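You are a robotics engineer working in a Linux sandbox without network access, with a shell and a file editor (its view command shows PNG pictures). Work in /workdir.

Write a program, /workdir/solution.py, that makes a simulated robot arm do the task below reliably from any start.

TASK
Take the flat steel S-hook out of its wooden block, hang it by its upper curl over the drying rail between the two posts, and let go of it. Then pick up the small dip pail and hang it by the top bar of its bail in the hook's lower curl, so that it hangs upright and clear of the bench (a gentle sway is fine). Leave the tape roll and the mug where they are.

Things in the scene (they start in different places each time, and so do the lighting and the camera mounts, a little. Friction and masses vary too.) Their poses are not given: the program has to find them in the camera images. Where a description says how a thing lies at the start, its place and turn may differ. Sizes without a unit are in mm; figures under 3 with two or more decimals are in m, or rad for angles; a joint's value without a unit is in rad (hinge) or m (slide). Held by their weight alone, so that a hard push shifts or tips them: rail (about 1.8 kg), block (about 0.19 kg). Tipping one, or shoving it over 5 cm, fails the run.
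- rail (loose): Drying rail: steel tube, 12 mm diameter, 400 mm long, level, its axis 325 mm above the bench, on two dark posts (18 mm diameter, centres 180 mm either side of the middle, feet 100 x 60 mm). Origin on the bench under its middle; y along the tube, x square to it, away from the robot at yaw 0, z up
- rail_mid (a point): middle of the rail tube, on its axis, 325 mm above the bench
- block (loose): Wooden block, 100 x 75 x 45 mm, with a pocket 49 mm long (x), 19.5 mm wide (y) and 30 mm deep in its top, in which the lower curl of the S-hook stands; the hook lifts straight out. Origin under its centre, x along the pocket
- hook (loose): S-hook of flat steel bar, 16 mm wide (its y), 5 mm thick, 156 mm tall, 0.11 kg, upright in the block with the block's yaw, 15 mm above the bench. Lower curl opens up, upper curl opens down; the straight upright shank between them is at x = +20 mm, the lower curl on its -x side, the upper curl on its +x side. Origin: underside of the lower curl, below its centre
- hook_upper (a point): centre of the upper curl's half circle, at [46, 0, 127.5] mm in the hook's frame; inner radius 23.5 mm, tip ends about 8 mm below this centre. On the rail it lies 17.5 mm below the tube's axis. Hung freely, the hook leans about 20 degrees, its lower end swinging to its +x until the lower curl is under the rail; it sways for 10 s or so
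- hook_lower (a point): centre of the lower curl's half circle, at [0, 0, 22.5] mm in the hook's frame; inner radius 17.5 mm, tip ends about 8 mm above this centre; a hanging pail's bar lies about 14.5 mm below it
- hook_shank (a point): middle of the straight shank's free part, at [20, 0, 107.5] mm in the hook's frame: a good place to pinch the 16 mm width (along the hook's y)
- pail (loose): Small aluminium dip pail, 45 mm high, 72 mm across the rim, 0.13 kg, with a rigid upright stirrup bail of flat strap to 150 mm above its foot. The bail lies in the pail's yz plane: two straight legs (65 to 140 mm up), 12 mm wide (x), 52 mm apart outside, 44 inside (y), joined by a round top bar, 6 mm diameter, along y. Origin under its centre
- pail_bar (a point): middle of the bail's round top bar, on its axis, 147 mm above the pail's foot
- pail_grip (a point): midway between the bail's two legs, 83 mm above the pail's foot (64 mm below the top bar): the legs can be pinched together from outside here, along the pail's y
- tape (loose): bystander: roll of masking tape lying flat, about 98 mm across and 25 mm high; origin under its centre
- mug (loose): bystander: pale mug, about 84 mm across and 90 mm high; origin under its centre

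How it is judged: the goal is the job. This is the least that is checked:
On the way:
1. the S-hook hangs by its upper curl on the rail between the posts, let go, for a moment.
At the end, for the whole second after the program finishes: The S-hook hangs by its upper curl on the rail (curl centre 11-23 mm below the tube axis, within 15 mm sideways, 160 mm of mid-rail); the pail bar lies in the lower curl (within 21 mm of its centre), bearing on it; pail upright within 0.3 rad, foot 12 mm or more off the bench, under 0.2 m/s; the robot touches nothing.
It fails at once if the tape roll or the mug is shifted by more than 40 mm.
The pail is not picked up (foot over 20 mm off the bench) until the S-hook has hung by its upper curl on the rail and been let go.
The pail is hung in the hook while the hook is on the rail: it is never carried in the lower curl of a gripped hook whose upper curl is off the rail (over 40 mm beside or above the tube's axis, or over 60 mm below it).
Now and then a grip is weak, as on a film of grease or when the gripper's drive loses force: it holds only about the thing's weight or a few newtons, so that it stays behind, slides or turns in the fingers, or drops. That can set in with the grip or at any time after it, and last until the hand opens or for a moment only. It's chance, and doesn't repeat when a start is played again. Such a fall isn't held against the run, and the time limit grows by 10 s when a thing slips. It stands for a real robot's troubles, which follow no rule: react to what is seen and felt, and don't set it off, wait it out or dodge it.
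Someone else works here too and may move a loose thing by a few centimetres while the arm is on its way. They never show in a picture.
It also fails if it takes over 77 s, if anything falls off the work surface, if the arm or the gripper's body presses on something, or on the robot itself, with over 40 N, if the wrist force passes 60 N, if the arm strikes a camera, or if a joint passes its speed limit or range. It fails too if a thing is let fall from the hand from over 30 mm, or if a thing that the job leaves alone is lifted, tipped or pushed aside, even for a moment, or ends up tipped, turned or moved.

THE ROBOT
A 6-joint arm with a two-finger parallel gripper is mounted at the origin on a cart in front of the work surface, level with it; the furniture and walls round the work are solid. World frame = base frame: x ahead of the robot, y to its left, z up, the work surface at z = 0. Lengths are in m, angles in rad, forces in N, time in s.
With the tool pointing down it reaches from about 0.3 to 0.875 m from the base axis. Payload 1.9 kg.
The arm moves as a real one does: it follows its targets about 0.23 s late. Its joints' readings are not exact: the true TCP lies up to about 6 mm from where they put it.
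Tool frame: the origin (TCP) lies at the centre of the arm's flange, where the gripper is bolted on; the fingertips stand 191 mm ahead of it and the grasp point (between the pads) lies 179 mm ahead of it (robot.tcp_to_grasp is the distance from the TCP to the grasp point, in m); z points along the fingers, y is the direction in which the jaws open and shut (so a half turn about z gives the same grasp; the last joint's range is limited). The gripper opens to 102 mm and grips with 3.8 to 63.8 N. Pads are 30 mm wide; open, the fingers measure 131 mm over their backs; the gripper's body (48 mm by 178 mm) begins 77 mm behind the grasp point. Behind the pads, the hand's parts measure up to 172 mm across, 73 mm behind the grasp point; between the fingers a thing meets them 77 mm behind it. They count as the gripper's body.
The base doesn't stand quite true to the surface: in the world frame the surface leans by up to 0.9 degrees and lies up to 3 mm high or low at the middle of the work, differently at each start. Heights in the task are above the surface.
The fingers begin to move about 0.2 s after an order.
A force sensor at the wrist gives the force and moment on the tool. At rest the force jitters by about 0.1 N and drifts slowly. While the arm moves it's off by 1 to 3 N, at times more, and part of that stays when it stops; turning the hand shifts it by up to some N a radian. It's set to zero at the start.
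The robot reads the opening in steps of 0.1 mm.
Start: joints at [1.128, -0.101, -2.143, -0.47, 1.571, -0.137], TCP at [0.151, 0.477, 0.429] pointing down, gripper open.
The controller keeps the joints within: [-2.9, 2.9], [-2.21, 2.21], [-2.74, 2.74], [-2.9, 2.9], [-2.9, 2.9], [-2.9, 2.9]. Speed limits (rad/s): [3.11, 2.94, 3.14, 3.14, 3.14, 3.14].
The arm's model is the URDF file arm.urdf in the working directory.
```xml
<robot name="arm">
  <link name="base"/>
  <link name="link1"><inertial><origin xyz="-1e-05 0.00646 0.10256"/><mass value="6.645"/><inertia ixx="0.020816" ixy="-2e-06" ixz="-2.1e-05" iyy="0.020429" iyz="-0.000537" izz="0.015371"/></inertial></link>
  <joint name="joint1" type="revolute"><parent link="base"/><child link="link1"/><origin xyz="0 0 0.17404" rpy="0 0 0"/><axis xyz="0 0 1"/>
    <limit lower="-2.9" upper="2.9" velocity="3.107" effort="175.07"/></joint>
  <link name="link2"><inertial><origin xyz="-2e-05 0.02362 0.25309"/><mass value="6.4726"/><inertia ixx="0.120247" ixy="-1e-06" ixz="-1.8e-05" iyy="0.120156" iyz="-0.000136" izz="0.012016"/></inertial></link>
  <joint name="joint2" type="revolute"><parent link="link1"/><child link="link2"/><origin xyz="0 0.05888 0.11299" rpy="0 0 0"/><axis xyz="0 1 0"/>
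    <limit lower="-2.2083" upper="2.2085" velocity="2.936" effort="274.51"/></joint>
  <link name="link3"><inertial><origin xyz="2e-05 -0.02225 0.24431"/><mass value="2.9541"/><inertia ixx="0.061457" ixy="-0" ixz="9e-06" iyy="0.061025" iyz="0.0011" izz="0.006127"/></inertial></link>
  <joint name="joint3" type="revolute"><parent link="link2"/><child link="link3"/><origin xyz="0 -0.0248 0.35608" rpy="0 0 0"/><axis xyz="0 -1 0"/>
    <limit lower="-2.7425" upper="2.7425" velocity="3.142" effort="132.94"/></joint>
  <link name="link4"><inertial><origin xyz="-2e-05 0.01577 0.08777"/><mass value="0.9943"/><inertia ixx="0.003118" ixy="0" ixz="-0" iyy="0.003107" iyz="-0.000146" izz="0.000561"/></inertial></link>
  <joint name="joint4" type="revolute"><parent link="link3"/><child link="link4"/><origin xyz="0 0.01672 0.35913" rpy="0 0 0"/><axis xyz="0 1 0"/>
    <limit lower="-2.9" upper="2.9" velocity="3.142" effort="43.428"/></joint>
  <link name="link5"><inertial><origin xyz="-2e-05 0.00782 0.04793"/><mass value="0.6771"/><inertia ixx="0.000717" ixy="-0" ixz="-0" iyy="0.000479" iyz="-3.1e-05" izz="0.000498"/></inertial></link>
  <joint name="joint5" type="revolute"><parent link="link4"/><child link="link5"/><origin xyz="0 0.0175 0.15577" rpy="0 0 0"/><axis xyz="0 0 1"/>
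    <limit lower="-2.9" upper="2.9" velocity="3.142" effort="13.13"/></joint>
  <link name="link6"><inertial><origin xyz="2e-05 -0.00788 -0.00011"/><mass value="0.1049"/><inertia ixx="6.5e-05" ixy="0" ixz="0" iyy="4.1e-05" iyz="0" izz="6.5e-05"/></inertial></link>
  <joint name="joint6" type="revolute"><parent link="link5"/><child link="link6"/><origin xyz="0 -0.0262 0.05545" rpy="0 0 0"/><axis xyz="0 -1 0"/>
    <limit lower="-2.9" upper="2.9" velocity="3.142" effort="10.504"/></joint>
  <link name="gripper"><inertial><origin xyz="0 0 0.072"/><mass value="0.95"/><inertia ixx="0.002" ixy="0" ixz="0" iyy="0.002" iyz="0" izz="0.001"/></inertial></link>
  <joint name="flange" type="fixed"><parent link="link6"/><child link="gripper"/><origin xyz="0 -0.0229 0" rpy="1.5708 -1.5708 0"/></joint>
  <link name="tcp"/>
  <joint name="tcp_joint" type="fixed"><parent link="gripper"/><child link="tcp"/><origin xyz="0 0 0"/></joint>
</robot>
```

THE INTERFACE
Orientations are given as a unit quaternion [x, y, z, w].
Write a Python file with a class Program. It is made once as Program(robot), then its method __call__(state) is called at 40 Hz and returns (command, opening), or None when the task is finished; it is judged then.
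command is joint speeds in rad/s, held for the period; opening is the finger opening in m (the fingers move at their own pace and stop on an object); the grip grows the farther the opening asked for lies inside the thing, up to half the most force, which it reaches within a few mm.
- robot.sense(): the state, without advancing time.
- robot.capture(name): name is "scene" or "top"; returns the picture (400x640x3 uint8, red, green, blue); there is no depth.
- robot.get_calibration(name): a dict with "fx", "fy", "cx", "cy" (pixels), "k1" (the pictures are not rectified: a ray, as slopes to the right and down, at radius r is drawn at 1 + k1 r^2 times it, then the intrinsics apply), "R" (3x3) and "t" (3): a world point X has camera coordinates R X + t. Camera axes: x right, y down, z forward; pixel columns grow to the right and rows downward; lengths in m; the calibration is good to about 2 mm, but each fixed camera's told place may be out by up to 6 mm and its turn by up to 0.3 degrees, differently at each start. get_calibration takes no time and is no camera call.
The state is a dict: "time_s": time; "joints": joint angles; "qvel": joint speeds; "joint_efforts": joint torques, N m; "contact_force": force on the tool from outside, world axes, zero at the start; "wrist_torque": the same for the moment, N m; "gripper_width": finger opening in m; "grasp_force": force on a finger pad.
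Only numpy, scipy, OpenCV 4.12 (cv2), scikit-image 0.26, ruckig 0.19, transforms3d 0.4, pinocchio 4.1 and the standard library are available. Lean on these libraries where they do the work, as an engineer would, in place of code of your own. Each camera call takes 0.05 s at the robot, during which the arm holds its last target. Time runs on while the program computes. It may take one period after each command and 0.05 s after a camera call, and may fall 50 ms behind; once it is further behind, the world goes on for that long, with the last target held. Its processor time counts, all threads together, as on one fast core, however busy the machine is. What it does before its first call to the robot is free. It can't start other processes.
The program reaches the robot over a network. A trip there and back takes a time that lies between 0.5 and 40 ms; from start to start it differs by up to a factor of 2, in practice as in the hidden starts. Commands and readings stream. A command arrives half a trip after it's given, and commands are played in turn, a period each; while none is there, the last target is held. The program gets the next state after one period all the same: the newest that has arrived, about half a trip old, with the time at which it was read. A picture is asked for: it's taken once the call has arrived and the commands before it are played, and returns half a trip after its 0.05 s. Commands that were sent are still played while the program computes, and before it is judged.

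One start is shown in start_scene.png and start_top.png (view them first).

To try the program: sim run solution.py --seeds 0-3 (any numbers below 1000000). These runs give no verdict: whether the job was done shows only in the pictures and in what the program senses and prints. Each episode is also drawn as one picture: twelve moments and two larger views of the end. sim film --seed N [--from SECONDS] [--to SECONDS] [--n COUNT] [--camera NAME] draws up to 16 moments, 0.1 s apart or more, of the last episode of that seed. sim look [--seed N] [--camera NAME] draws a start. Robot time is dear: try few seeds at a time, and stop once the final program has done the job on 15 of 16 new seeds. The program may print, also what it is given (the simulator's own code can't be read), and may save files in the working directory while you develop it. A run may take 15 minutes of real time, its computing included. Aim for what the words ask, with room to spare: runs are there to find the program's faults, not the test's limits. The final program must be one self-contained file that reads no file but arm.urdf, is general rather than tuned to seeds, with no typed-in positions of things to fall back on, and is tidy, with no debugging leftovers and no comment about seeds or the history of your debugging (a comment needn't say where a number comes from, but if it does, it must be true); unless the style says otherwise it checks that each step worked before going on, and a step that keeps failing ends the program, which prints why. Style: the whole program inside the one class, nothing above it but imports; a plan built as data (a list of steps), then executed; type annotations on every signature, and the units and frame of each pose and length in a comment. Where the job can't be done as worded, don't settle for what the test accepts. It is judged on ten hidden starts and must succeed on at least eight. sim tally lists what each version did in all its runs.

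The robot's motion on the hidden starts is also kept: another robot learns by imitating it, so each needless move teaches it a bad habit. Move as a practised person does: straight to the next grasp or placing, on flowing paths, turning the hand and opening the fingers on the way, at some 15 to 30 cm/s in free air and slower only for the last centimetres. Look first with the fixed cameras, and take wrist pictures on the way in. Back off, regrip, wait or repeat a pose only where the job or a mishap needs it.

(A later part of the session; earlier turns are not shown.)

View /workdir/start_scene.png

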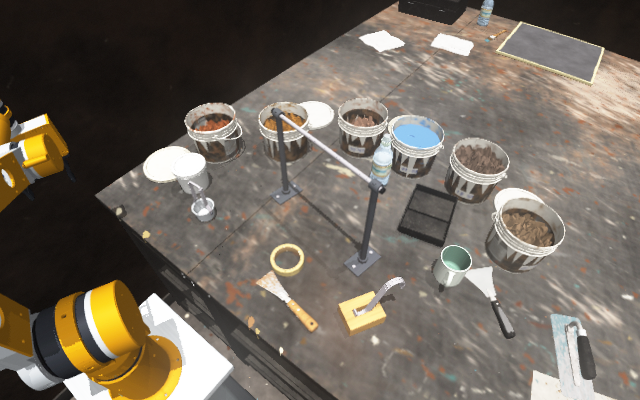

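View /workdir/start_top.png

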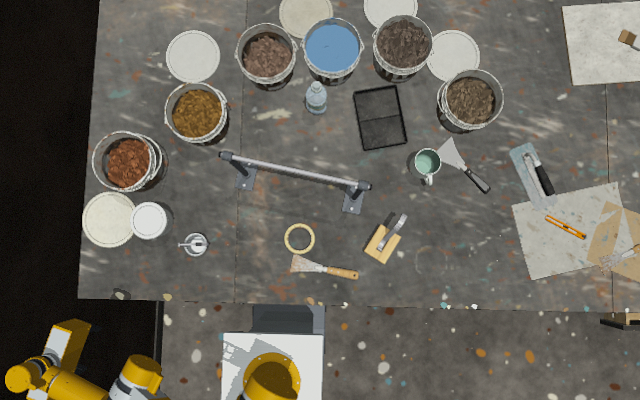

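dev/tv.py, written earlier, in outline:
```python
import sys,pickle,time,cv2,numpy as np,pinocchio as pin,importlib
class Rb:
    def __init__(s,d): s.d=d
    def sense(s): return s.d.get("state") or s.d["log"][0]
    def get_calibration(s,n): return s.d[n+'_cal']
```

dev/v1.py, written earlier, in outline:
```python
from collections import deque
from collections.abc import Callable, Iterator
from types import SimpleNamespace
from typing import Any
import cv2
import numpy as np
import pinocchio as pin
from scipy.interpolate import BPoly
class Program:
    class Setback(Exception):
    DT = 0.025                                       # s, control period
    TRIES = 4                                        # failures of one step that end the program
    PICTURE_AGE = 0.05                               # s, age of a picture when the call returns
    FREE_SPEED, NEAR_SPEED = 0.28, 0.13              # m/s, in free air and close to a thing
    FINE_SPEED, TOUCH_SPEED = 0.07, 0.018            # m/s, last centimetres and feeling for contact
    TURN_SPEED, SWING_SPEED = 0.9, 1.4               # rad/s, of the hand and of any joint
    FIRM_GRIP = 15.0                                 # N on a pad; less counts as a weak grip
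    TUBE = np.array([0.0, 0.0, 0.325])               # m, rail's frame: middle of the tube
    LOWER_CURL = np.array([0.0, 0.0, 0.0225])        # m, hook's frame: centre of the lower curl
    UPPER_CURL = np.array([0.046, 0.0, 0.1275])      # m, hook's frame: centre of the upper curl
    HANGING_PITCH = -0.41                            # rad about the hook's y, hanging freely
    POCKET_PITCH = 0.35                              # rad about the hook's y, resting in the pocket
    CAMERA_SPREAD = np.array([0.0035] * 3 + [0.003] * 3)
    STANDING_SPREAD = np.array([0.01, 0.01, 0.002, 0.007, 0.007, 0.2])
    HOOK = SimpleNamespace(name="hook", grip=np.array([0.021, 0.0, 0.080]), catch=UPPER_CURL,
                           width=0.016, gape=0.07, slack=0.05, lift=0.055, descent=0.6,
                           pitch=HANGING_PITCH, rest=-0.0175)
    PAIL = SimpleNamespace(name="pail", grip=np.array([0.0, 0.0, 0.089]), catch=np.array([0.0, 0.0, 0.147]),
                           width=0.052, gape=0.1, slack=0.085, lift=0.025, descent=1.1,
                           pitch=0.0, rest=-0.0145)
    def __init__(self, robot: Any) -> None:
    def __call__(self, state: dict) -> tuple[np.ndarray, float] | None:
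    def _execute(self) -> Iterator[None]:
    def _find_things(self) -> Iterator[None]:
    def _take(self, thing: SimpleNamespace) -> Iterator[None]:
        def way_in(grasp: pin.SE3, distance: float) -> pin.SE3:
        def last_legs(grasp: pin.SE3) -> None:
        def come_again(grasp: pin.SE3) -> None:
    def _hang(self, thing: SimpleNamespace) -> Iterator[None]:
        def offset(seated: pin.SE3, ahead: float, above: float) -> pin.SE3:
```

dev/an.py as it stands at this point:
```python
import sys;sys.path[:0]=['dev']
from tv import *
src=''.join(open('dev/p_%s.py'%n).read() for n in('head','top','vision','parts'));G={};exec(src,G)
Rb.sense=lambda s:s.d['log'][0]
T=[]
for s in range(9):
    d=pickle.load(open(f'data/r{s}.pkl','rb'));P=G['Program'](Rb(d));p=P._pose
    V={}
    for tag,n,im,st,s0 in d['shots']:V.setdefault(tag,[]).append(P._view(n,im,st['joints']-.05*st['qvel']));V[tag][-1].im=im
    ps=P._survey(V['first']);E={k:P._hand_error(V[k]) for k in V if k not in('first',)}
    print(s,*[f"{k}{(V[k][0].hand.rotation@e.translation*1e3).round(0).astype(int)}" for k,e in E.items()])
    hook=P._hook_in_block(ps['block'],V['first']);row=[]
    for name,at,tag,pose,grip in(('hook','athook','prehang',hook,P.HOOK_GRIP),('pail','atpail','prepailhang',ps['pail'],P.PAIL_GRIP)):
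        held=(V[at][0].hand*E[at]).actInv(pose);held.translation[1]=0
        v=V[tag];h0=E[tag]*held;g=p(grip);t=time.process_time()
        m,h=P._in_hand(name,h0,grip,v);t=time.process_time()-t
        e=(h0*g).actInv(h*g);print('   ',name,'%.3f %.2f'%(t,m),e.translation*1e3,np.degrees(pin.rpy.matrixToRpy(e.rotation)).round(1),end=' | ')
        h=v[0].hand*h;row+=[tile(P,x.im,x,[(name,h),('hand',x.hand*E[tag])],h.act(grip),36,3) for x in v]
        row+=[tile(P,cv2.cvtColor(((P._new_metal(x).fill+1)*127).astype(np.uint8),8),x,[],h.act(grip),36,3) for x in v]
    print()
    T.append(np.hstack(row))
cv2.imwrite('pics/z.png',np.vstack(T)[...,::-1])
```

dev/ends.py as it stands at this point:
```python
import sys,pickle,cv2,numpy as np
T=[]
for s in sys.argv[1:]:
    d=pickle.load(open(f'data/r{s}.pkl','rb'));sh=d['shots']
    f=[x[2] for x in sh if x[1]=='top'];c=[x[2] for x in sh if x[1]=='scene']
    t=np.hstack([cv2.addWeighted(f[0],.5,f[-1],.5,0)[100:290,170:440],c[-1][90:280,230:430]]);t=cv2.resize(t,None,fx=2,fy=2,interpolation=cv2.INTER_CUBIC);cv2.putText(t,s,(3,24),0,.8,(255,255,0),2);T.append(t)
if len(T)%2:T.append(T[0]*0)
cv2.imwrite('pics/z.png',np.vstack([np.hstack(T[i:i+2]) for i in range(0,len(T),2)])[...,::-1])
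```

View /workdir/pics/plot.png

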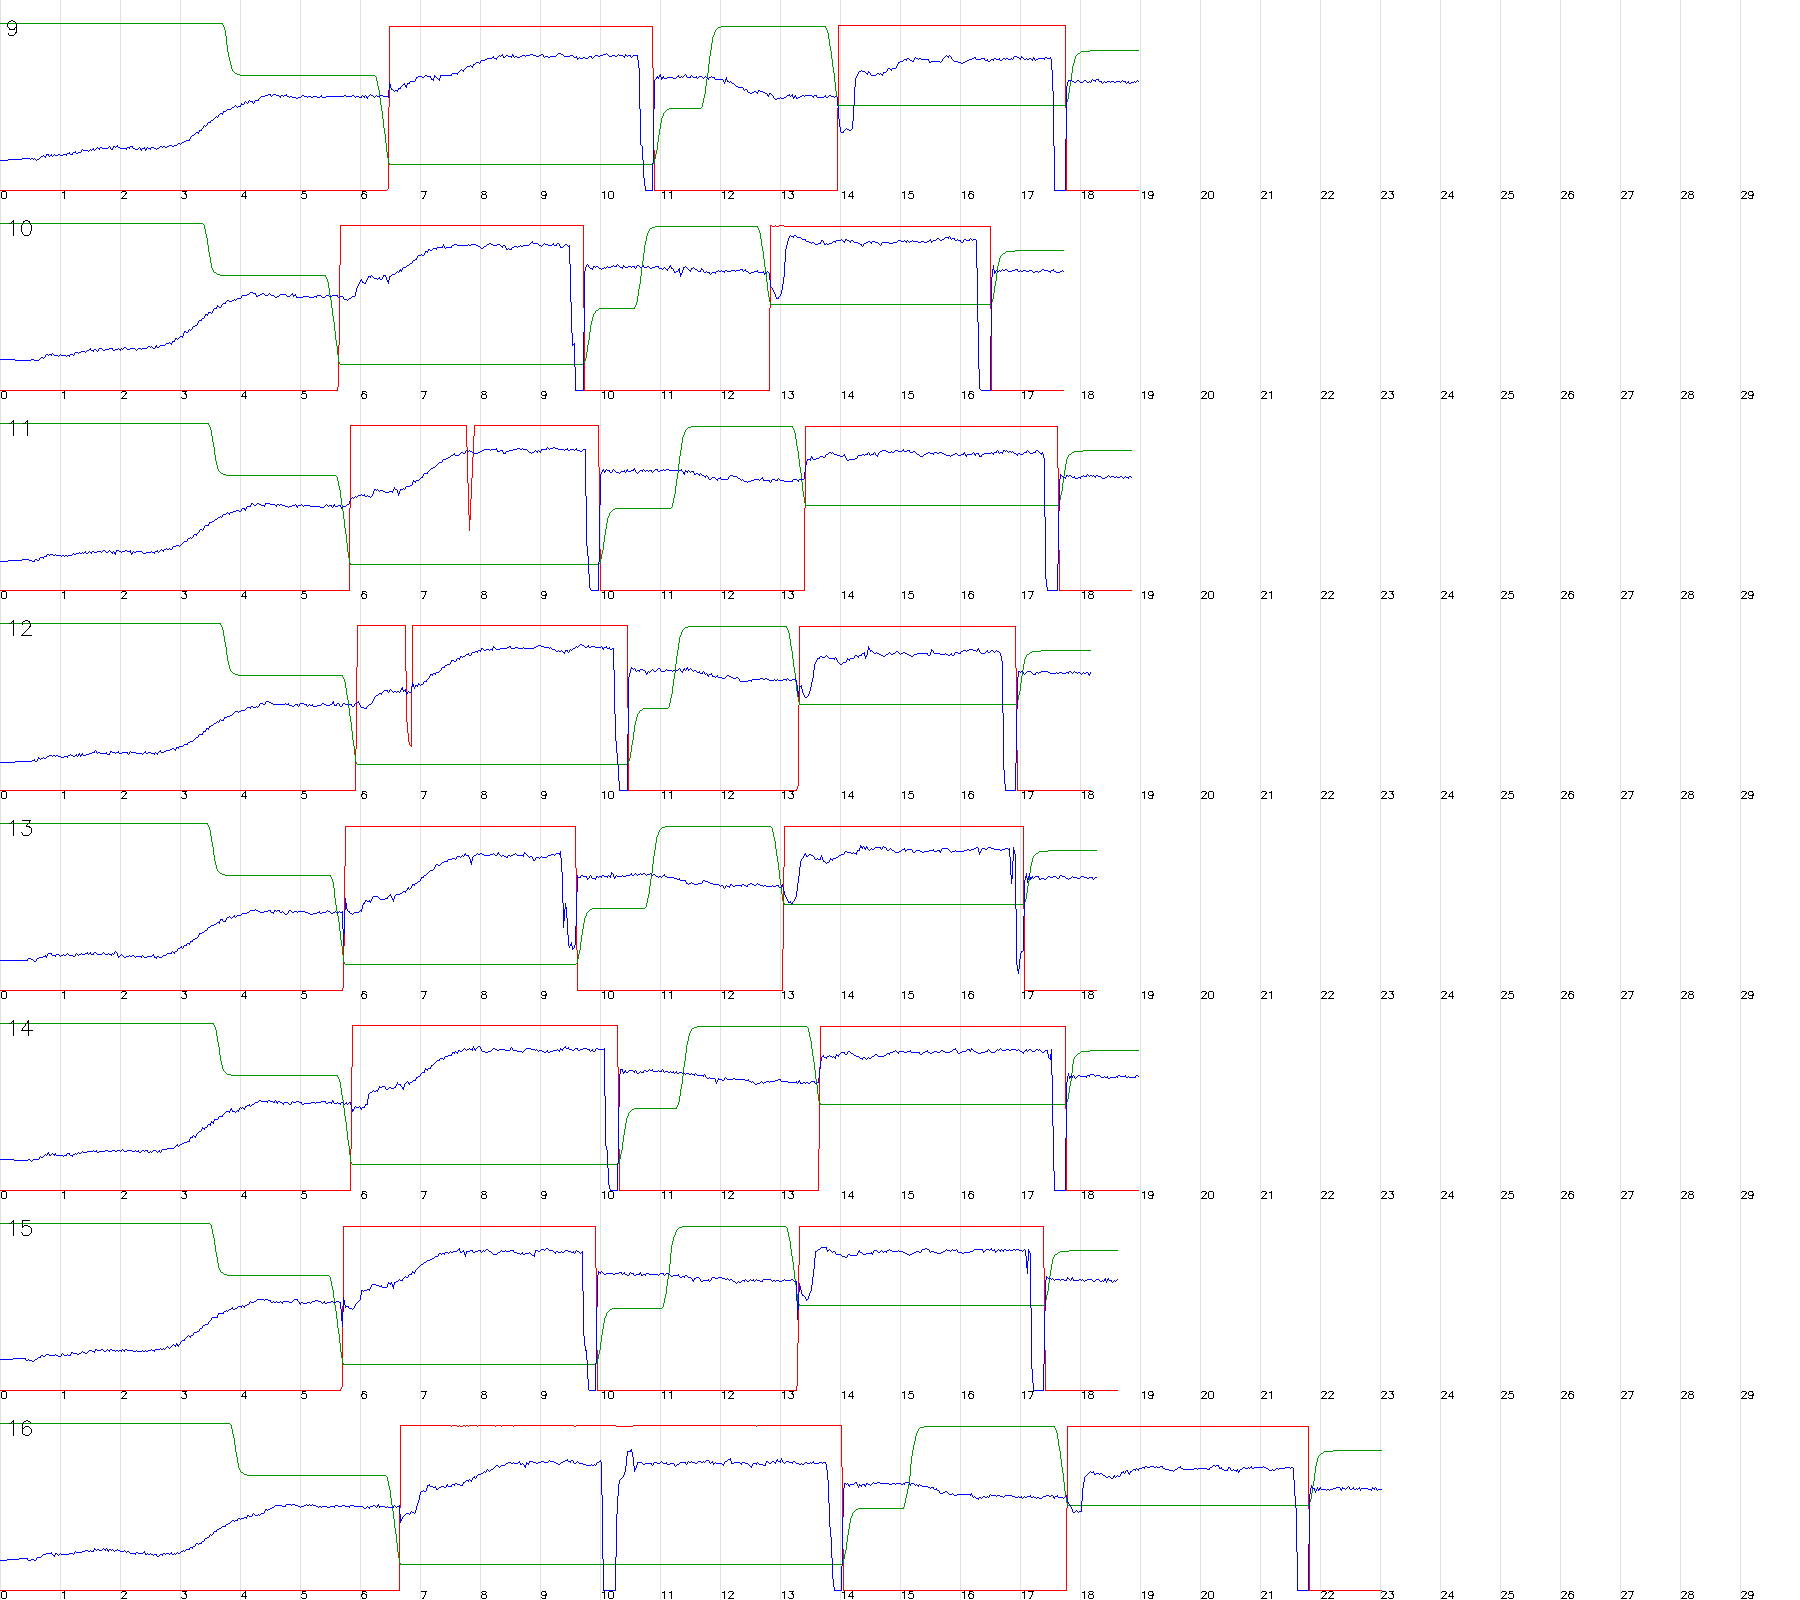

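```bash
cd /workdir; cat > dev/an.py <<'E'
import sys;sys.path[:0]=['dev']
from tv import *
from v1 import Program
D=[pickle.load(open(f'data/r{s}.pkl','rb')) for s in (10,11,12,14,15)]
for tau in (0.03,.05,.065,.08,.1):
    out=[]
    for d in D:
        P=Program(Rb(d));P.cameras=d['cams'];r=[]
        for k in range(2,18,2):
            v=[P._view(n,im,st['joints']-tau*st['qvel']) for _,n,im,st,_ in d['shots'][k:k+2]]
            e=P._hand_error(v)
            w=[P._from_hand(x,slopes=P._masked(x.all_slopes,x.cover<2),clear=x.cover<2) for x in v]
            r.append(np.r_[v[0].hand.rotation@e.translation*1e3,P._match('hand',e,w)*100])
        out.append(r)
    out=np.array(out);out[...,:3]-=out[:,3:4,:3];print(tau,*out.mean(0).round(1))
base=None
for hx,hy,zf in((24,89,-83),(22,89,-83),(26,89,-83),(24,87,-83),(24,91,-83),(24,89,-80),(24,89,-86),(24,89,-89)):
    out=[]
    for d in D:
        P=Program(Rb(d));P.cameras=d['cams'];r=[];h=P.shapes['hand'];h[:,0]*=hx/24;h[:,1]*=hy/89;h[:,2]=-.177+(h[:,2]+.177)*(177+zf)/94
        for k in range(4,18,4):
            v=[P._view(n,im,st['joints']-.06*st['qvel']) for _,n,im,st,_ in d['shots'][k:k+2]]
            e=P._hand_error(v)
            w=[P._from_hand(x,slopes=P._masked(x.all_slopes,x.cover<2),clear=x.cover<2) for x in v]
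            r.append(np.r_[v[0].hand.rotation@e.translation*1e3,P._match('hand',e,w)*100])
        out.append(r)
    out=np.array(out);print(hx,hy,zf,*out.mean(0).round(1))
E
python dev/an.py; python dev/ends.py 9 10 11 12 13 14 15 16
```

View /workdir/pics/z.png

```text
0.03 [ 1.3  2.4 -0.7 61.9] [ 2.1  0.6 -6.  59.8] [-0.7 -1.7 -1.4 55.7] [ 0.   0.   0.  58.4] [-0.3 -0.7  0.7 68.9] [-0.3  1.5 -2.5 67.9] [-1.7  2.4 -0.8 65.6] [ 0.2  1.9 -5.3 65.7]
0.05 [ 1.2  0.7 -4.7 61.8] [ 0.9  0.3 -6.2 59.7] [-0.2 -1.2 -0.6 57.1] [ 0.   0.   0.  58.5] [-1.   0.2 -2.2 69.2] [-1.4  1.4 -3.4 68.2] [-0.6  1.9 -3.4 66. ] [ 0.1  1.9 -5.6 65.9]
0.065 [ 0.8 -0.5 -6.8 61.7] [ 0.2 -0.1 -6.7 60. ] [ 0.1 -0.7 -0.1 57.9] [ 0.   0.   0.  58.5] [-1.6  0.9 -4.1 69.4] [-2.3  1.4 -3.7 68.2] [-0.2  1.4 -4.2 65.9] [-0.2  1.6 -4.5 66. ]
0.08 [  0.8  -1.7 -10.   61.6] [-0.5 -0.3 -7.3 59.8] [ 0.6 -0.3  0.1 58.4] [ 0.   0.   0.  58.4] [-2.2  1.5 -5.7 69.4] [-3.   1.4 -4.6 68.2] [ 0.5  0.6 -4.4 65.5] [-0.2  1.7 -5.1 66. ]
0.1 [  0.9  -3.2 -14.6  61.5] [-1.2 -0.5 -8.6 59.4] [ 1.6  0.5 -0.2 58.3] [ 0.   0.   0.  58.1] [-2.7  2.4 -8.3 69.5] [-4.   1.8 -6.2 68.4] [ 1.1 -0.4 -4.7 64.8] [-0.2  1.7 -5.4 65.9]
24 89 -83 [ 1.6  4.8 -6.7 59.7] [ 1.1  4.7 -0.  58.5] [-0.8  6.1 -3.7 68.2] [ 1.   6.4 -4.6 65.9]
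22 89 -83 [ 2.9  3.6 -8.6 59.4] [ 1.4  4.5  0.5 56.6] [ 0.1  6.2 -3.7 66.1] [ 2.   6.3 -5.3 65. ]
26 89 -83 [ 0.5  6.  -5.6 59.5] [ 0.7  4.8 -0.4 59.5] [-1.7  6.3 -4.6 68.2] [ 0.2  6.7 -5.3 66. ]
24 87 -83 [  3.3   5.  -13.5  58.7] [ 1.3  4.1 -0.2 48.9] [-0.4  5.7 -4.5 64.4] [ 1.6  6.8 -7.  61.1]
24 91 -83 [ 0.3  4.6 -1.  60.5] [ 1.   5.3 -0.  59.3] [-1.3  7.  -3.2 67.9] [ 0.5  6.  -2.7 65.8]
24 89 -80 [-0.1  6.2 -5.5 60. ] [-1.7  4.9 -0.8 58.3] [-3.6  5.2 -2.9 68.1] [-1.8  6.5 -3.8 66. ]
24 89 -86 [ 3.7  3.3 -8.9 60. ] [ 3.9  4.5  0.9 58.6] [ 1.5  6.5 -3.7 67.6] [ 4.   6.5 -6.8 65.9]
24 89 -89 [  5.4   1.9 -10.2  59.7] [ 7.   4.6  0.8 58.6] [ 4.4  8.  -5.8 68.1] [ 6.6  6.4 -7.3 65.8]
```

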